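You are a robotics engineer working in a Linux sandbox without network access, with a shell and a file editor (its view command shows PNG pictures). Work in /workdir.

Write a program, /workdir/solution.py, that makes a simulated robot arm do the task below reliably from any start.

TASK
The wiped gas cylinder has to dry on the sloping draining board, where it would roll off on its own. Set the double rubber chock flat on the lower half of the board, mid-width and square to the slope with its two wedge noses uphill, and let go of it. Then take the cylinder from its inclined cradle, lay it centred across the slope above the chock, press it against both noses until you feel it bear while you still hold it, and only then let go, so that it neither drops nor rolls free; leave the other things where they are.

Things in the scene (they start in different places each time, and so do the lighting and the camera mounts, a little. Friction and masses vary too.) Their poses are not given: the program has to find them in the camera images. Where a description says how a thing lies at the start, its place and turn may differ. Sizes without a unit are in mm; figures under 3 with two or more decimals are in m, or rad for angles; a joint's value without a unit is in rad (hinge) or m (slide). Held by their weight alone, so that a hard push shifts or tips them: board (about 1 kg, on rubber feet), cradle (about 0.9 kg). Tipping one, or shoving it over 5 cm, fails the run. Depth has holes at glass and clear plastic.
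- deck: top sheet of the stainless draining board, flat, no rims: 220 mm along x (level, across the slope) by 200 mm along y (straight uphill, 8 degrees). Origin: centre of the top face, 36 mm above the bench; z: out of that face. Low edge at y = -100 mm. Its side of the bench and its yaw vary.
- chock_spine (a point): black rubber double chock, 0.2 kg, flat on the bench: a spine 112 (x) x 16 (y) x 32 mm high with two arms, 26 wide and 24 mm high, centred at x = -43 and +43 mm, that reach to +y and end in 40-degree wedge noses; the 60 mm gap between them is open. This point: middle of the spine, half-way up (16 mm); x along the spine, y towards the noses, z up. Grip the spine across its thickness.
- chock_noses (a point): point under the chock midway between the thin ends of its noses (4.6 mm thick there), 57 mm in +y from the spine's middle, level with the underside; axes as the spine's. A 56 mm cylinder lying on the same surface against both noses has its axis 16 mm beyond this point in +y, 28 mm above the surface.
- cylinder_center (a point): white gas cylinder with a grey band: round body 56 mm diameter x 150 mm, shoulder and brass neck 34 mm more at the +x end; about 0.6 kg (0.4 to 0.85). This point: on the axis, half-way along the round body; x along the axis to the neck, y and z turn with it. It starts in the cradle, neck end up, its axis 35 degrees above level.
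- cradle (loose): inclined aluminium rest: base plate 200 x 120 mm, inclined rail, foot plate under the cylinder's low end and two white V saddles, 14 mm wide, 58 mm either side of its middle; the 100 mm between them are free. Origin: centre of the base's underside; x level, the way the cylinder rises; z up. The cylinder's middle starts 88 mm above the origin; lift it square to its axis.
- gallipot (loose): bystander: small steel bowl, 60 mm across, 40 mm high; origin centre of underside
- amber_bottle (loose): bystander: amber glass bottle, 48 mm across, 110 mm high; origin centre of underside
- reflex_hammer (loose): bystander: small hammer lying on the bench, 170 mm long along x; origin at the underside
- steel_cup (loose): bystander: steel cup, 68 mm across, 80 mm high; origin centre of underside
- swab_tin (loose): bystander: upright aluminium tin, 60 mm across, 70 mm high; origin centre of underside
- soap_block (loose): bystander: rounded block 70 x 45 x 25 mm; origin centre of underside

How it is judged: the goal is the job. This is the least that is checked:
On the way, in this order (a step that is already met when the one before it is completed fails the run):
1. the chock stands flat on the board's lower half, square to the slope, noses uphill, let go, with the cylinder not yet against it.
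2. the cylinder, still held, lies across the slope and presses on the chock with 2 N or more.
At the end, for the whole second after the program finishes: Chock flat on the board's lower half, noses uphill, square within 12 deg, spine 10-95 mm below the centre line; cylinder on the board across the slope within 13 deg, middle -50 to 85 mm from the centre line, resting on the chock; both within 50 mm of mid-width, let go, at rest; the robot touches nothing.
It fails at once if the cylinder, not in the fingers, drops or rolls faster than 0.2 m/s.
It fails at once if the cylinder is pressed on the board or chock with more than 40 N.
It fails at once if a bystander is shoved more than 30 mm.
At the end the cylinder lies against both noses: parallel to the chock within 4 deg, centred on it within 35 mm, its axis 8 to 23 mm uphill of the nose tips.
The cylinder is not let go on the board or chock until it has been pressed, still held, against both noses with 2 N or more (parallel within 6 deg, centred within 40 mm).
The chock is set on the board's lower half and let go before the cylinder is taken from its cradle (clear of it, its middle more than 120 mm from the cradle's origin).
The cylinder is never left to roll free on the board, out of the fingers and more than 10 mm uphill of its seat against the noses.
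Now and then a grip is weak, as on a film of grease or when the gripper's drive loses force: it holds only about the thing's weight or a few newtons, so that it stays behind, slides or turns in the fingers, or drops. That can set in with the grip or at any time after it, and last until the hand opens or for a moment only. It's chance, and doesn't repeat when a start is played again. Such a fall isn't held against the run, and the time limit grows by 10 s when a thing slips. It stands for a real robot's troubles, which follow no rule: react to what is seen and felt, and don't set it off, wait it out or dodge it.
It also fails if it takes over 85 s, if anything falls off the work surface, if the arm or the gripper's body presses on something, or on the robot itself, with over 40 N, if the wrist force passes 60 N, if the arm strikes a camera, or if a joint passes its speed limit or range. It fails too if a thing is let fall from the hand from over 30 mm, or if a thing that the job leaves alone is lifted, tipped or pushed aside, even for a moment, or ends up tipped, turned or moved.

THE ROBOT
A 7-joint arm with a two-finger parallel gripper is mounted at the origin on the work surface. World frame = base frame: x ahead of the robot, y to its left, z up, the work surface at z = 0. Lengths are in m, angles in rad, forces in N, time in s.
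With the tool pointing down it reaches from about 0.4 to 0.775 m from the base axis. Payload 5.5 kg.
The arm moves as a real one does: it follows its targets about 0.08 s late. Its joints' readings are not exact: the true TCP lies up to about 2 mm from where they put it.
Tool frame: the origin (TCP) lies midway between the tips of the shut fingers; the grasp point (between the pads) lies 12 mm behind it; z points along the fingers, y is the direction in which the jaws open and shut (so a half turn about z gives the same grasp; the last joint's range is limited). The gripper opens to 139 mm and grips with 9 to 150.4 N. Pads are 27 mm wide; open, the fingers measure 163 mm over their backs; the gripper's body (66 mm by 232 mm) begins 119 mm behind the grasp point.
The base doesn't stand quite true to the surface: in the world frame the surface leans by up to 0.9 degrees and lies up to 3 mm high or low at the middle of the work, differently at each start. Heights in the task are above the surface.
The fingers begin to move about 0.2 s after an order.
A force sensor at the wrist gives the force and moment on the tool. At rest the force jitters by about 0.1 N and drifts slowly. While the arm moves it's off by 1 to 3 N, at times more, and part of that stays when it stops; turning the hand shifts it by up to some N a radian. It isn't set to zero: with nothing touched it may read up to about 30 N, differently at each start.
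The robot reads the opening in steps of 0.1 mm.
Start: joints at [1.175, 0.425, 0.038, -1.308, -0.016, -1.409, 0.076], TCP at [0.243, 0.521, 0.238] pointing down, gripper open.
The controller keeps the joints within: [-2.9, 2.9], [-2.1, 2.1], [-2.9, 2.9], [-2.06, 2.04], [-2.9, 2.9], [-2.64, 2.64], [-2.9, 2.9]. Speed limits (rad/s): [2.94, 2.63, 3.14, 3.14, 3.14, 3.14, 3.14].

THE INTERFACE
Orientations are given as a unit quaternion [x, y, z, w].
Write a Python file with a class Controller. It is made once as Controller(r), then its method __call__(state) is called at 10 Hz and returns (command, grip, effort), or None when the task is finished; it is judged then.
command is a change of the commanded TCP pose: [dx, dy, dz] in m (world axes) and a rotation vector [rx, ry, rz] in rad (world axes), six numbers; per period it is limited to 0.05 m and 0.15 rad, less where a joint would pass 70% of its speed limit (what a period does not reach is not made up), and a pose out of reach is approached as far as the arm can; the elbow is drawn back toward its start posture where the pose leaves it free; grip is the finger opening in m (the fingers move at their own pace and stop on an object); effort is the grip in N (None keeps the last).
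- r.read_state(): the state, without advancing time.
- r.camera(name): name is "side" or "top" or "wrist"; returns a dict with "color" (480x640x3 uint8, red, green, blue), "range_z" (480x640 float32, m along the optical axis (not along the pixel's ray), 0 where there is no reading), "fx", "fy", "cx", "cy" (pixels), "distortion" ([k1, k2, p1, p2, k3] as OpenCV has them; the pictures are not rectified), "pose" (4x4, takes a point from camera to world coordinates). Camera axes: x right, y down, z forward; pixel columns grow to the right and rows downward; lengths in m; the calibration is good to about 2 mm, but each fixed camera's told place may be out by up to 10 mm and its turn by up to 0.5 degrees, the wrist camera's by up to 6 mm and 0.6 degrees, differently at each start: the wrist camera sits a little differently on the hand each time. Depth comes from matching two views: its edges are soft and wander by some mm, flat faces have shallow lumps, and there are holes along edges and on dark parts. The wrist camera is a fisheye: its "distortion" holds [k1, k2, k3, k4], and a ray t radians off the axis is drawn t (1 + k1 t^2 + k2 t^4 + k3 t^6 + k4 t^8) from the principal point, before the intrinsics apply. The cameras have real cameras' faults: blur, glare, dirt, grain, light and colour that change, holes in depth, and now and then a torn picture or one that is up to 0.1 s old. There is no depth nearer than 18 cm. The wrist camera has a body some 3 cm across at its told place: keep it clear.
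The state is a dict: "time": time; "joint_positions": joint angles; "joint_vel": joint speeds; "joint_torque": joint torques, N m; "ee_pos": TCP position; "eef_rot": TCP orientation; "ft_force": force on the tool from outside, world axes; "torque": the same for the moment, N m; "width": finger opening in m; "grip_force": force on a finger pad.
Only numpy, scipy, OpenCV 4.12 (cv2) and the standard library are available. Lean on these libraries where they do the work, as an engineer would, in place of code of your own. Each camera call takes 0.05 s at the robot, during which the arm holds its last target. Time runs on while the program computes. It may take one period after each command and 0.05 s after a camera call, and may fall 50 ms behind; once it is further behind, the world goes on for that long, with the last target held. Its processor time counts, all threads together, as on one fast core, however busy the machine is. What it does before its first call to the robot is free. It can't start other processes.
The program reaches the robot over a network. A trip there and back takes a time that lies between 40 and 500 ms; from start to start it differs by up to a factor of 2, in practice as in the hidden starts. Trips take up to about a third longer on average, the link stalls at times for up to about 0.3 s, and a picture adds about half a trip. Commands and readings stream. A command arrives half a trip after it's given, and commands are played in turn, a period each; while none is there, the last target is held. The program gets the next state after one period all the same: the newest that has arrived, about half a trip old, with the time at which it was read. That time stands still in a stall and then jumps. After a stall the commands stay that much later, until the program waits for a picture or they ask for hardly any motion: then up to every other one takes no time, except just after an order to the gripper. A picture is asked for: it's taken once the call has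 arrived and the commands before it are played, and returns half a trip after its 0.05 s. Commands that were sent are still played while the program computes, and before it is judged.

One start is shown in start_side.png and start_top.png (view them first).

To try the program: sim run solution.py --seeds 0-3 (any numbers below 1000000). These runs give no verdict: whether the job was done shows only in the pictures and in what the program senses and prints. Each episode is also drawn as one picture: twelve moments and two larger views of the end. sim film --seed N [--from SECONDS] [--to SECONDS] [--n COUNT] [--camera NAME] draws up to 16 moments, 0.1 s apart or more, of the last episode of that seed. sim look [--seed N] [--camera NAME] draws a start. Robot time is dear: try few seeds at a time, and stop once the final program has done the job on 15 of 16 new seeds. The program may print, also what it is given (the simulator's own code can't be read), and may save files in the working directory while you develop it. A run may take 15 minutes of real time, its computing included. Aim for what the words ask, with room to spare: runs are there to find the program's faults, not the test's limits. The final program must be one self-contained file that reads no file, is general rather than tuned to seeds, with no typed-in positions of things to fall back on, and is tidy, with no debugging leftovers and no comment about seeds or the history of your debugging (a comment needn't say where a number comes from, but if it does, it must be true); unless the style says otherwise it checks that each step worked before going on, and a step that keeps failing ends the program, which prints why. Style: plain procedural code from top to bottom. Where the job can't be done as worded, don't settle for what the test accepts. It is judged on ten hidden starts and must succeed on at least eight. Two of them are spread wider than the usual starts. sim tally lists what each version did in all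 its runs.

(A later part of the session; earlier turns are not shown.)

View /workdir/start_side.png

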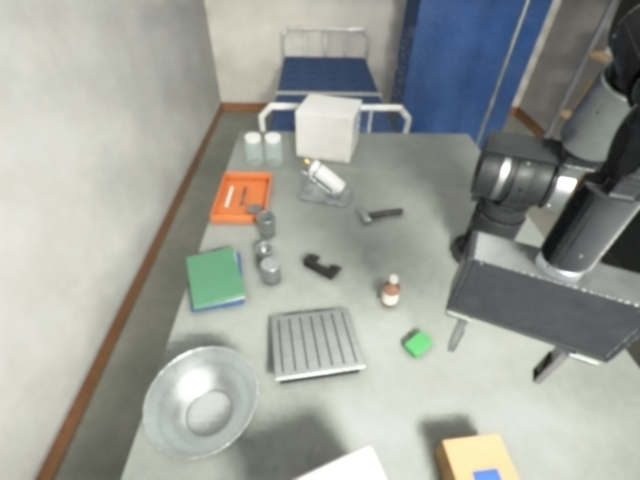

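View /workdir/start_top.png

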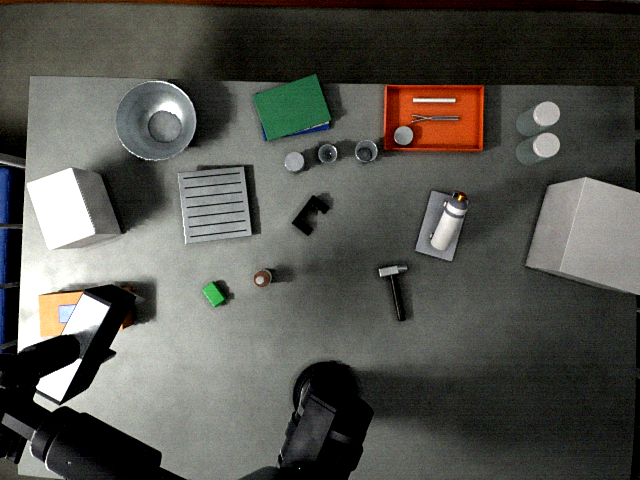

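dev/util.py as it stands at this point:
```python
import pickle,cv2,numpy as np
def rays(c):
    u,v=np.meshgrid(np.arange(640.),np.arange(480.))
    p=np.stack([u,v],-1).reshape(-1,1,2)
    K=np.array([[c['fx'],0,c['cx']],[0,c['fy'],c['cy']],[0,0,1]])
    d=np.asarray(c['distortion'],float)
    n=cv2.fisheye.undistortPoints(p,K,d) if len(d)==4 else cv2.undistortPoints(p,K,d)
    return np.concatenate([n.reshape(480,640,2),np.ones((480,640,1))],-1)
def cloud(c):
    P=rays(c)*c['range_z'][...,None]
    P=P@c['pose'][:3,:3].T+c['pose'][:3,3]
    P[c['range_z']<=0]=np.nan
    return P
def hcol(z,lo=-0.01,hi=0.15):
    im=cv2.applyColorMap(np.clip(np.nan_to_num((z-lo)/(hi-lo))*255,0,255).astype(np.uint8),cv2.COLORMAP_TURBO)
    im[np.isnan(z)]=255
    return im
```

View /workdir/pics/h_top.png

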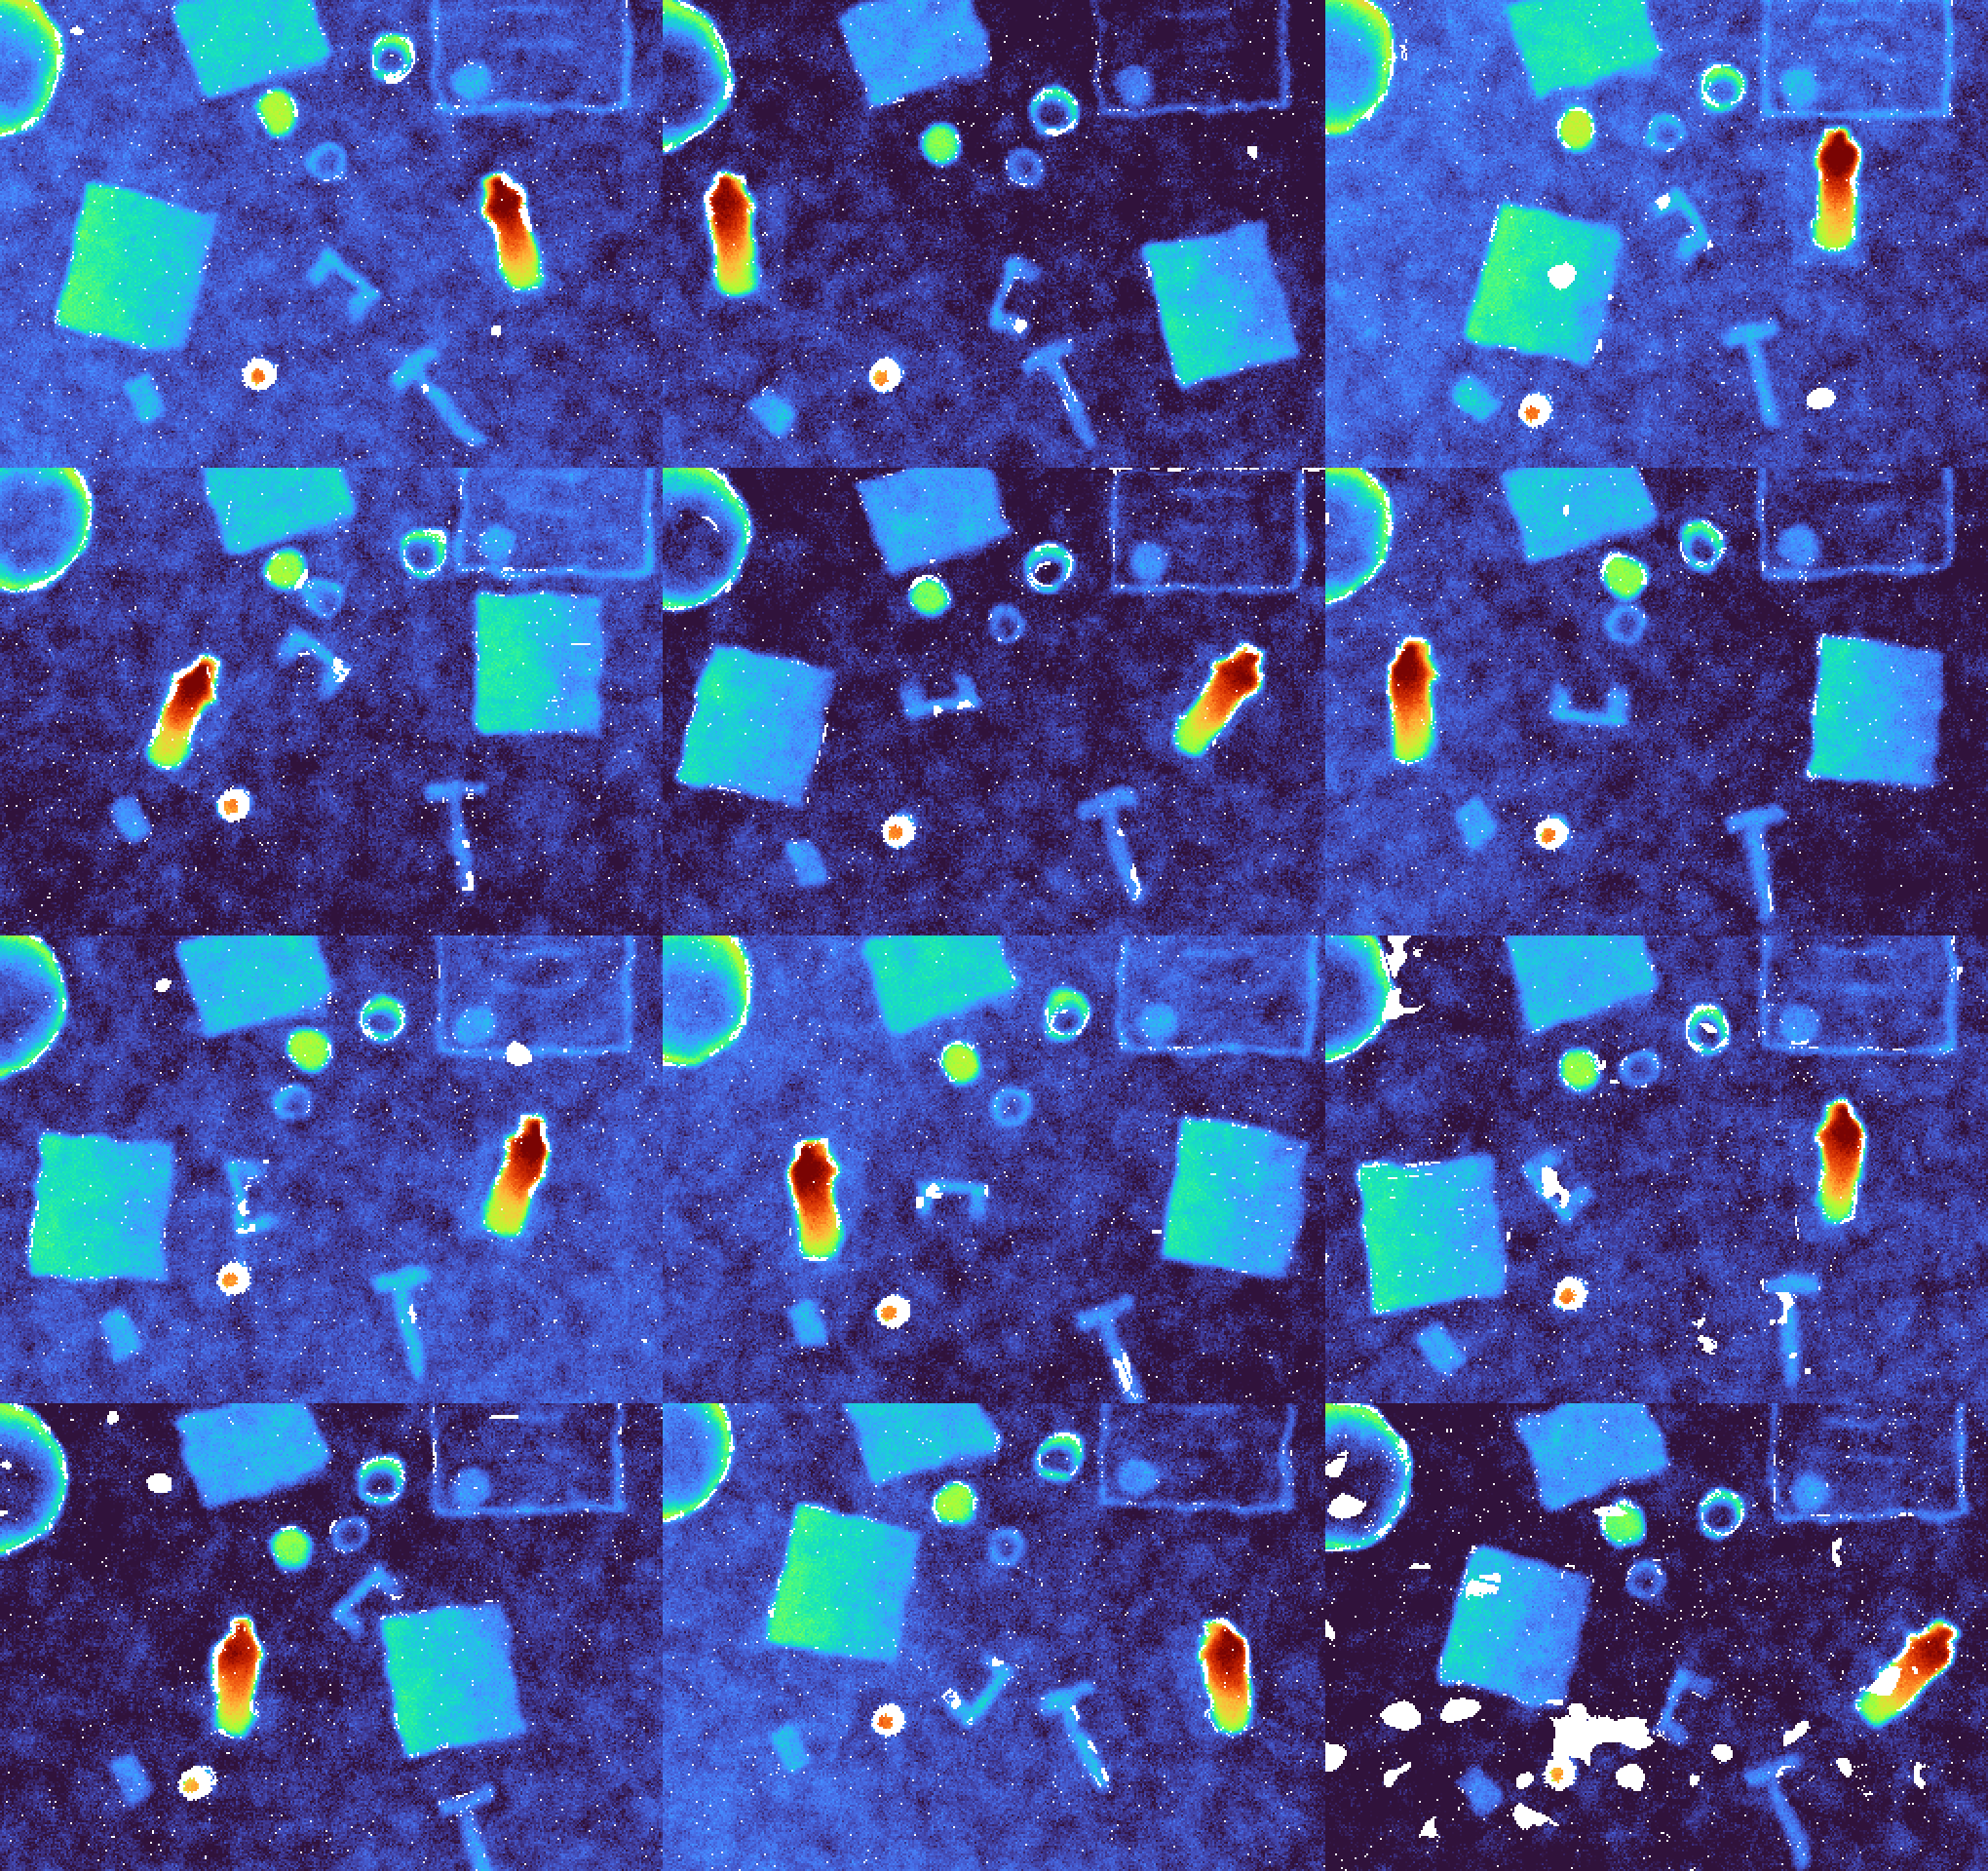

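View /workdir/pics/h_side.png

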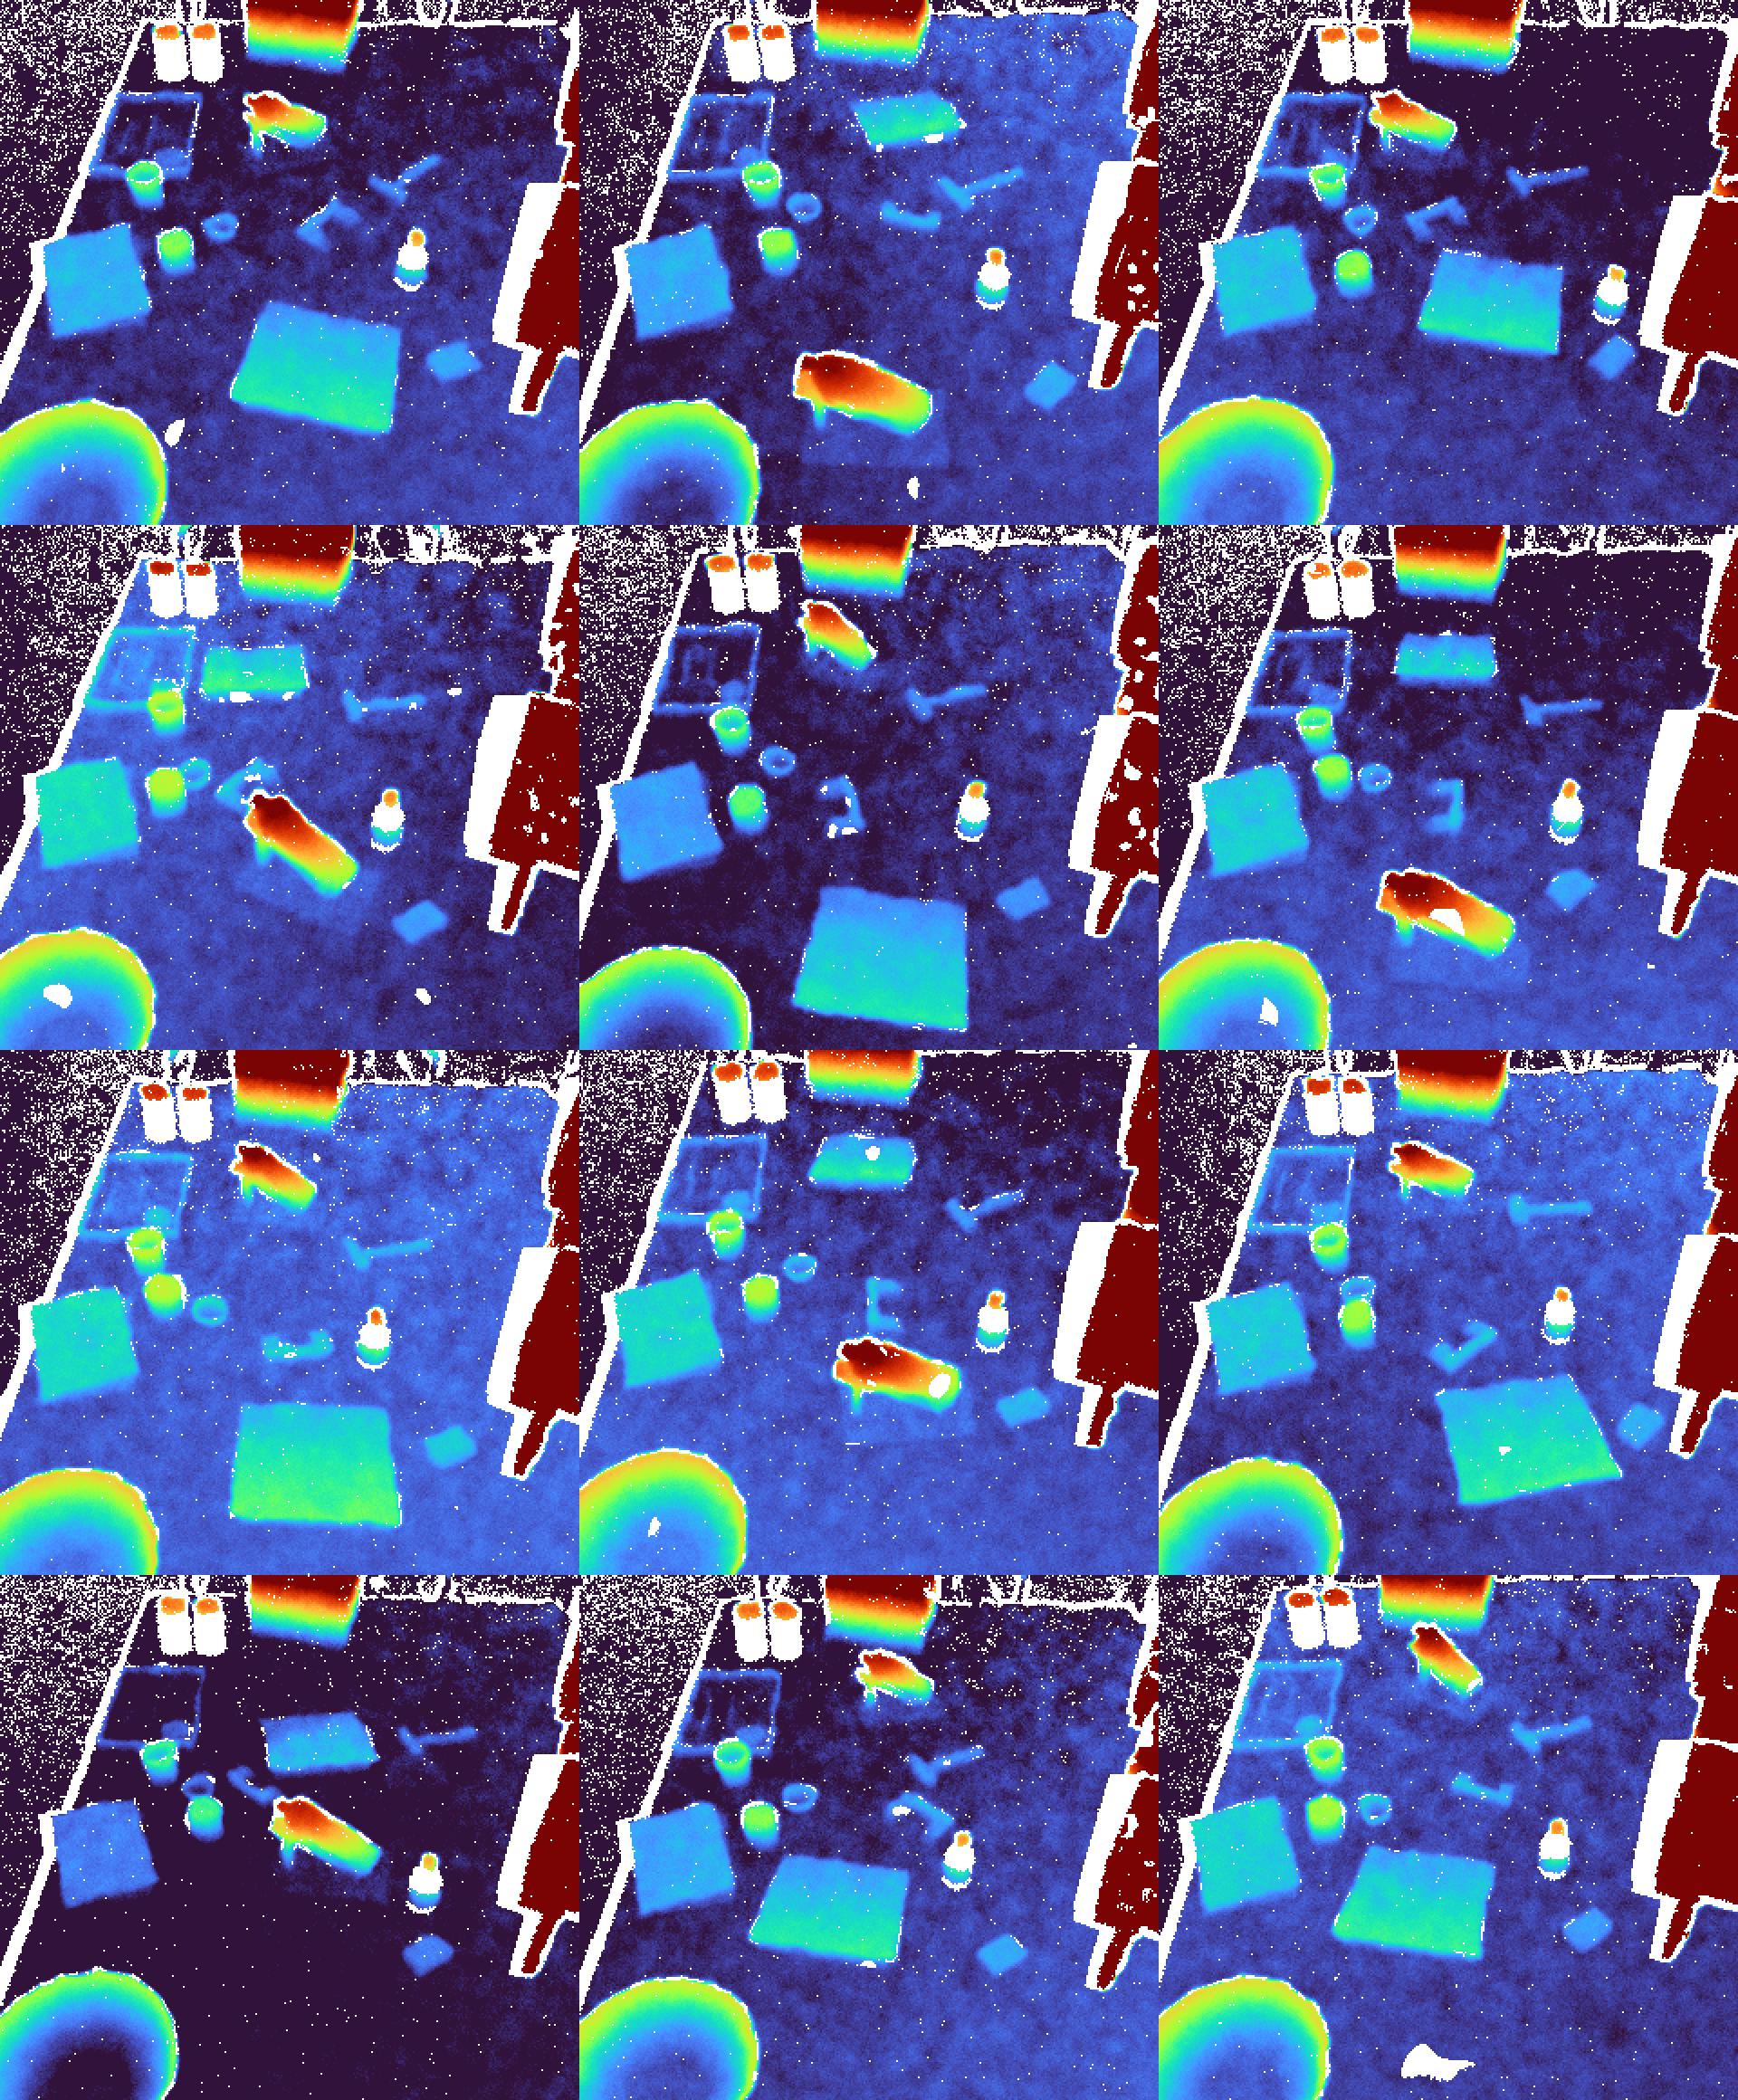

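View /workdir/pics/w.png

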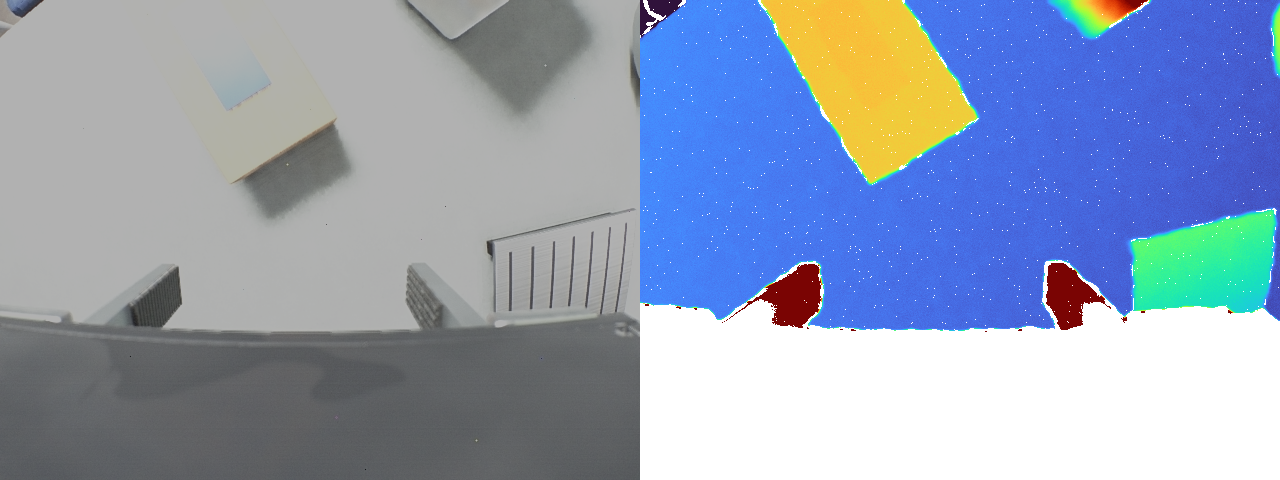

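```bash
cd /workdir; cat > dev/fing.py <<'E'
from util import *
from scipy.spatial.transform import Rotation as Ro
np.set_printoptions(precision=1,suppress=True,linewidth=200)
ims=[]
for i in range(12):
    d=pickle.load(open(f'data/s{i}.pkl','rb')); c=d['wrist']; s=d['state']
    R=Ro.from_quat(s['eef_rot']).as_matrix()
    P=(cloud(c)-s['ee_pos'])@R*1000
    print(i,(c['pose'][:3,3]-s['ee_pos'])@R*1000, Ro.from_matrix(R.T@c['pose'][:3,:3]).as_euler('xyz',degrees=True),c['fx'],c['cx'])
    p=P.reshape(-1,3); p=p[(p[:,2]<25)&(abs(p[:,0])<50)&(abs(p[:,1])<130)]
    im=np.full((300,1100,3),255,np.uint8)
    for (a,b,ox,oy) in((1,2,350,240),(0,2,800,240)):
        cv2.line(im,(ox,0),(ox,300),(0,0,255)); cv2.line(im,(0,oy),(1100,oy),(0,0,255))
        for sg,col,dx in((1,(0,0,0),0),(-1,(200,0,0),180 if a==0 else 0)):
          q=p[p[:,1]*sg>0]; cv2.line(im,(ox+dx,0),(ox+dx,300),(0,0,255))
          im[np.clip((q[:,b]*3+oy).astype(int),0,299),np.clip((q[:,a]*3+ox+dx).astype(int),0,1099)]=col
    ims.append(im)
cv2.imwrite('pics/f.png',np.vstack([np.hstack(ims[i:i+2]) for i in range(0,8,2)]))
ims=[cv2.resize(pickle.load(open(f'data/s{i}.pkl','rb'))['wrist']['color'][240:350,80:520,::-1],None,fx=1.5,fy=1.5) for i in range(12)]
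cv2.imwrite('pics/f2.png',np.vstack([np.hstack(ims[i:i+2]) for i in range(0,12,2)]))
E
python3 dev/fing.py
```

View /workdir/pics/f.png

View /workdir/pics/f2.png

```text
0 [  76.9   18.1 -240.9] [-12.3  -0.   90. ] 419.3 319.5
1 [  76.9   18.1 -240.9] [-12.3  -0.   90. ] 419.3 319.5
2 [  76.9   18.1 -240.9] [-12.3  -0.   90. ] 419.3 319.5
3 [  76.9   18.1 -240.9] [-12.3  -0.   90. ] 419.3 319.5
4 [  76.9   18.1 -240.9] [-12.3  -0.   90. ] 419.3 319.5
5 [  76.9   18.1 -240.9] [-12.3  -0.   90. ] 419.3 319.5
6 [  76.9   18.1 -240.9] [-12.3  -0.   90. ] 419.3 319.5
7 [  76.9   18.1 -240.9] [-12.3  -0.   90. ] 419.3 319.5
8 [  76.9   18.1 -240.9] [-12.3  -0.   90. ] 419.3 319.5
9 [  76.9   18.1 -240.8] [-12.3  -0.   90. ] 419.3 319.5
10 [  76.9   18.1 -240.9] [-12.3  -0.   90. ] 419.3 319.5
11 [  76.9   18.1 -240.9] [-12.3  -0.   90. ] 419.3 319.5
```

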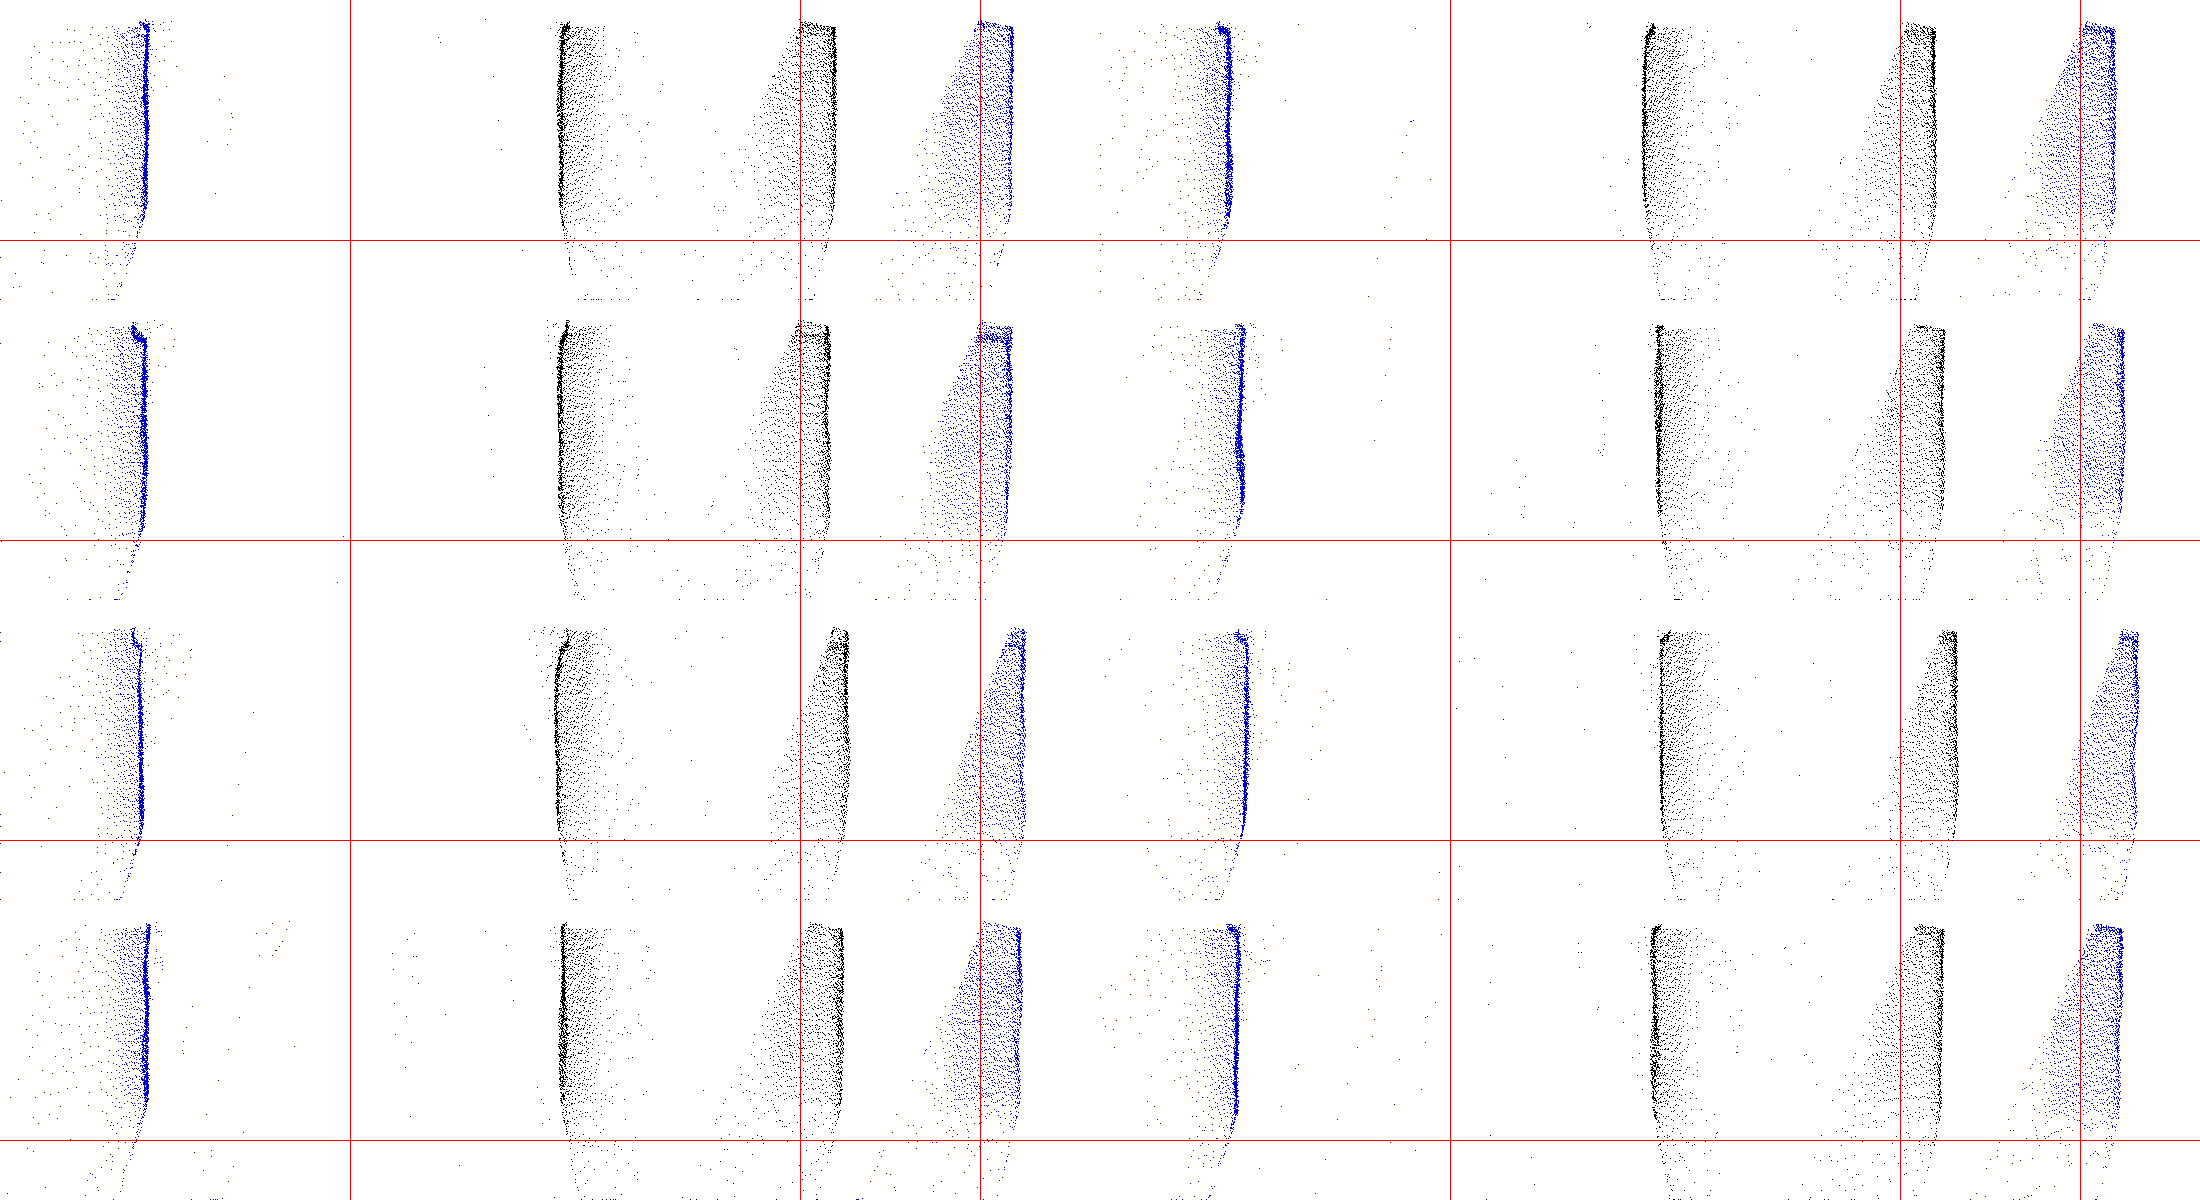

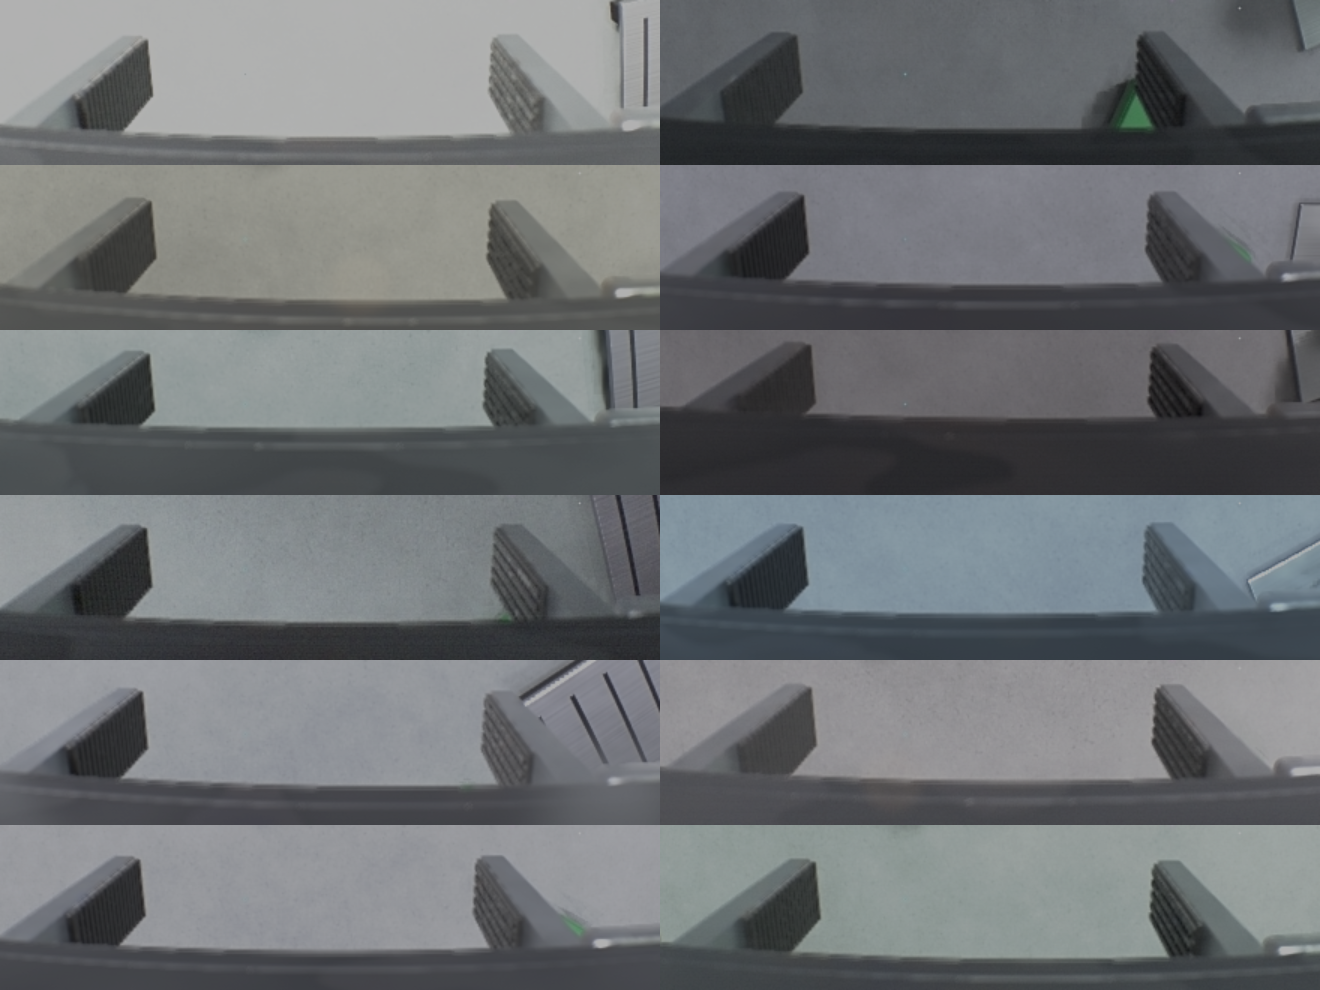

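```bash
cd /workdir; cat > dev/per.py <<'E'
import cv2
import numpy as np
from scipy.optimize import least_squares
from scipy.spatial.transform import Rotation
cv2.setNumThreads(1)
SLOPE = np.radians(8.0)
INCLINE = np.radians(35.0)
RADIUS = 0.028
CELL = 0.004
MAP_LOW = np.array([0.20, -0.62])
MAP_SHAPE = (180, 310)
RAYS = {}

def take_cloud(shot, name, step):
    if name not in RAYS:
        grid = np.mgrid[0:480:step, 0:640:step][::-1].reshape(2, -1).T.astype(float)[:, None]
        k = np.array([[shot["fx"], 0, shot["cx"]], [0, shot["fy"], shot["cy"]], [0, 0, 1]])
        undistort = cv2.fisheye.undistortPoints if name == "wrist" else cv2.undistortPoints
        flat = undistort(grid, k, np.asarray(shot["distortion"], float))[:, 0]
        RAYS[name] = np.c_[flat, np.ones(len(flat))]
    depth = shot["range_z"][::step, ::step]
    seen = depth > 0
    filled = depth.copy()
    for size in (5,15,41):
        n = cv2.blur(seen.astype(np.float32), (size,size))
        f = cv2.blur(depth,(size,size))/np.maximum(n,1e-6)
        m=(filled==0)&(n>0.05)
        filled[m]=f[m]
    pts = (RAYS[name] * filled.reshape(-1, 1)) @ shot["pose"][:3, :3].T + shot["pose"][:3, 3]
    grey = cv2.cvtColor(shot["color"], cv2.COLOR_RGB2GRAY)[::step, ::step].ravel()
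    return pts, seen.ravel(), grey

def fit_plane(pts, tolerances):
    a = np.c_[pts[:, :2], np.ones(len(pts))]
    plane = np.array([0, 0, np.median(pts[:, 2])])
    for tol in tolerances:
        near = np.abs(a @ plane - pts[:, 2]) < tol
        plane = np.linalg.lstsq(a[near], pts[near, 2], rcond=None)[0]
    return plane

def raster(xy, values):
    ij = np.floor((xy - MAP_LOW) / CELL + 0.5).astype(int)
    ok = np.all((ij >= 0) & (ij < MAP_SHAPE), axis=1)
    idx = np.ravel_multi_index(ij[ok].T, MAP_SHAPE)
    size = MAP_SHAPE[0] * MAP_SHAPE[1]
    total = np.bincount(idx, values[ok], size).reshape(MAP_SHAPE)
    count = np.bincount(idx, None, size).reshape(MAP_SHAPE).astype(float)
    return (cv2.GaussianBlur(total,(0,0),0.6) / (cv2.GaussianBlur(count,(0,0),0.6)+1e-9)).astype(np.float32)

def board_shape(x, y):
    return np.where((abs(x) < 0.11) & (abs(y) < 0.099), 0.036 + y * np.tan(SLOPE), 0), (abs(x) < 0.125) & (abs(y) < 0.115)

def chock_shape(x, y):
    spine = (abs(x) < 0.056) & (abs(y) < 0.008)
    arms = (abs(abs(x) - 0.043) < 0.013) & (y > 0) & (y < 0.057)
    h= np.where(spine, 0.032, arms * np.minimum(0.024, 0.0046 + (0.057 - y) * np.tan(np.radians(40))))
    return h, (abs(x) < 0.072) & (abs(y-0.024) < 0.049)

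def cradled_shape(x, y):
    top = 0.088 + x * np.tan(INCLINE) + np.sqrt(np.maximum(RADIUS**2 - y**2, 0)) / np.cos(INCLINE)
    return np.where((abs(y) < RADIUS) & (x > -0.075) & (x < 0.075), np.minimum(top,0.155), 0), (x > -0.1) & (x < 0.075) & (abs(y) < 0.05)

def match(height, shape, half, nyaw=36):
    n = int(half / CELL)
    u, v = np.mgrid[-n:n + 1, -n:n + 1] * CELL
    out=[]
    for yaw in np.arange(nyaw) * 2 * np.pi / nyaw:
        c, s = np.cos(yaw), np.sin(yaw)
        t, m = shape(c * u + s * v, c * v - s * u)
        t = cv2.GaussianBlur(t.astype(np.float32),(0,0),1.0); m=m.astype(np.float32)
        h = np.clip(height,0,1.3*t.max())
        e = cv2.filter2D(h*h,-1,m)-2*cv2.filter2D(h,-1,t*m)
        out.append(e/np.sum(t*t*m)+1)
    return np.array(out)
E
cat > dev/t1.py <<'E'
from per import *
import pickle,time
for i in range(12):
    d=pickle.load(open(f'data/s{i}.pkl','rb'))
    t=time.process_time()
    L=[take_cloud(d[n],'top',1) for n in ('top','top2')]
    p,seen,g=[np.concatenate(a) for a in zip(*L)]
    w=(abs(p[:,0]-0.5)<0.3)&(abs(p[:,1])<0.55)&seen
    pl=fit_plane(p[w][::10],(0.02,0.01,0.007,0.007))
    H=raster(p[:,:2],p[:,2]-p[:,:2]@pl[:2]-pl[2])
    print(i,np.round(pl,4),end=' ')
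    for sh,half in((board_shape,.17),(cradled_shape,.115),(chock_shape,.105)):
        E=match(H,sh,half)
        k,a,b=np.unravel_index(E.argmin(),E.shape)
        m=E.min(0); e=m[a,b]; m[max(a-12,0):a+12,max(b-12,0):b+12]=9
        print('| %.3f %.3f %4d  %.2f/%.2f'%(*(MAP_LOW+CELL*np.array([a,b])),(k*10+180)%360-180,e,m.min()),end=' ')
    print('%.2f'%(time.process_time()-t))
E
OMP_NUM_THREADS=1 python3 dev/t1.py
```

```text
0 [-0.0013  0.0094  0.0041] | 0.520 0.304  -10  0.04/0.13 | 0.552 -0.284   20  0.06/0.14 | 0.504 -0.032   50  0.06/0.33 0.69
1 [-0.0126  0.0068  0.0007] | 0.444 -0.340   10  0.02/0.12 | 0.544 0.424    0  0.11/0.17 | 0.468 0.008  160  0.07/0.27 0.64
2 [0.0073 0.0112 0.001 ] | 0.492 0.176  -10  0.02/0.12 | 0.624 -0.280    0  0.08/0.15 | 0.600 -0.056   30  0.12/0.31 0.63
3 [ 0.0152 -0.0022 -0.0104] | 0.616 -0.312    0  0.02/0.12 | 0.508 0.260  -30  0.06/0.14 | 0.624 0.036   50  0.10/0.29 0.63
4 [-0.0094 -0.0024 -0.0006] | 0.528 0.400  -10  0.03/0.12 | 0.556 -0.324  -30  0.05/0.13 | 0.560 0.104  -80  0.07/0.29 0.62
5 [-0.0001  0.0137 -0.0037] | 0.532 -0.352  -10  0.03/0.12 | 0.544 0.376  -10  0.09/0.15 | 0.532 0.112 -100  0.11/0.33 0.64
6 [-0.0082 -0.0041  0.0061] | 0.504 0.356    0  0.03/0.11 | 0.544 -0.292  -20  0.05/0.10 | 0.520 0.140 -170  0.11/0.34 0.63
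7 [ 0.0151  0.0117 -0.009 ] | 0.532 -0.360  -10  0.02/0.12 | 0.488 0.288   10  0.09/0.14 | 0.536 0.088   90  0.08/0.35 0.63
8 [-0.0037 -0.0018 -0.0001] | 0.456 0.340   10  0.03/0.12 | 0.560 -0.296    0  0.09/0.15 | 0.520 0.164 -140  0.13/0.34 0.63
9 [-0.0083 -0.0061 -0.0005] | 0.512 -0.188   10  0.02/0.11 | 0.500 0.160  -10  0.06/0.14 | 0.656 -0.040  130  0.31/0.34 0.63
10 [-0.0094  0.0125  0.0061] | 0.620 0.240  -10  0.02/0.14 | 0.472 -0.368   10  0.09/0.18 | 0.444 0.004  -40  0.08/0.32 0.62
11 [-0.0002 -0.0057 -0.0092] | 0.576 0.248  -20  0.04/0.12 | 0.480 -0.360  -40  0.05/0.11 | 0.452 -0.004  160  0.06/0.34 0.62
```

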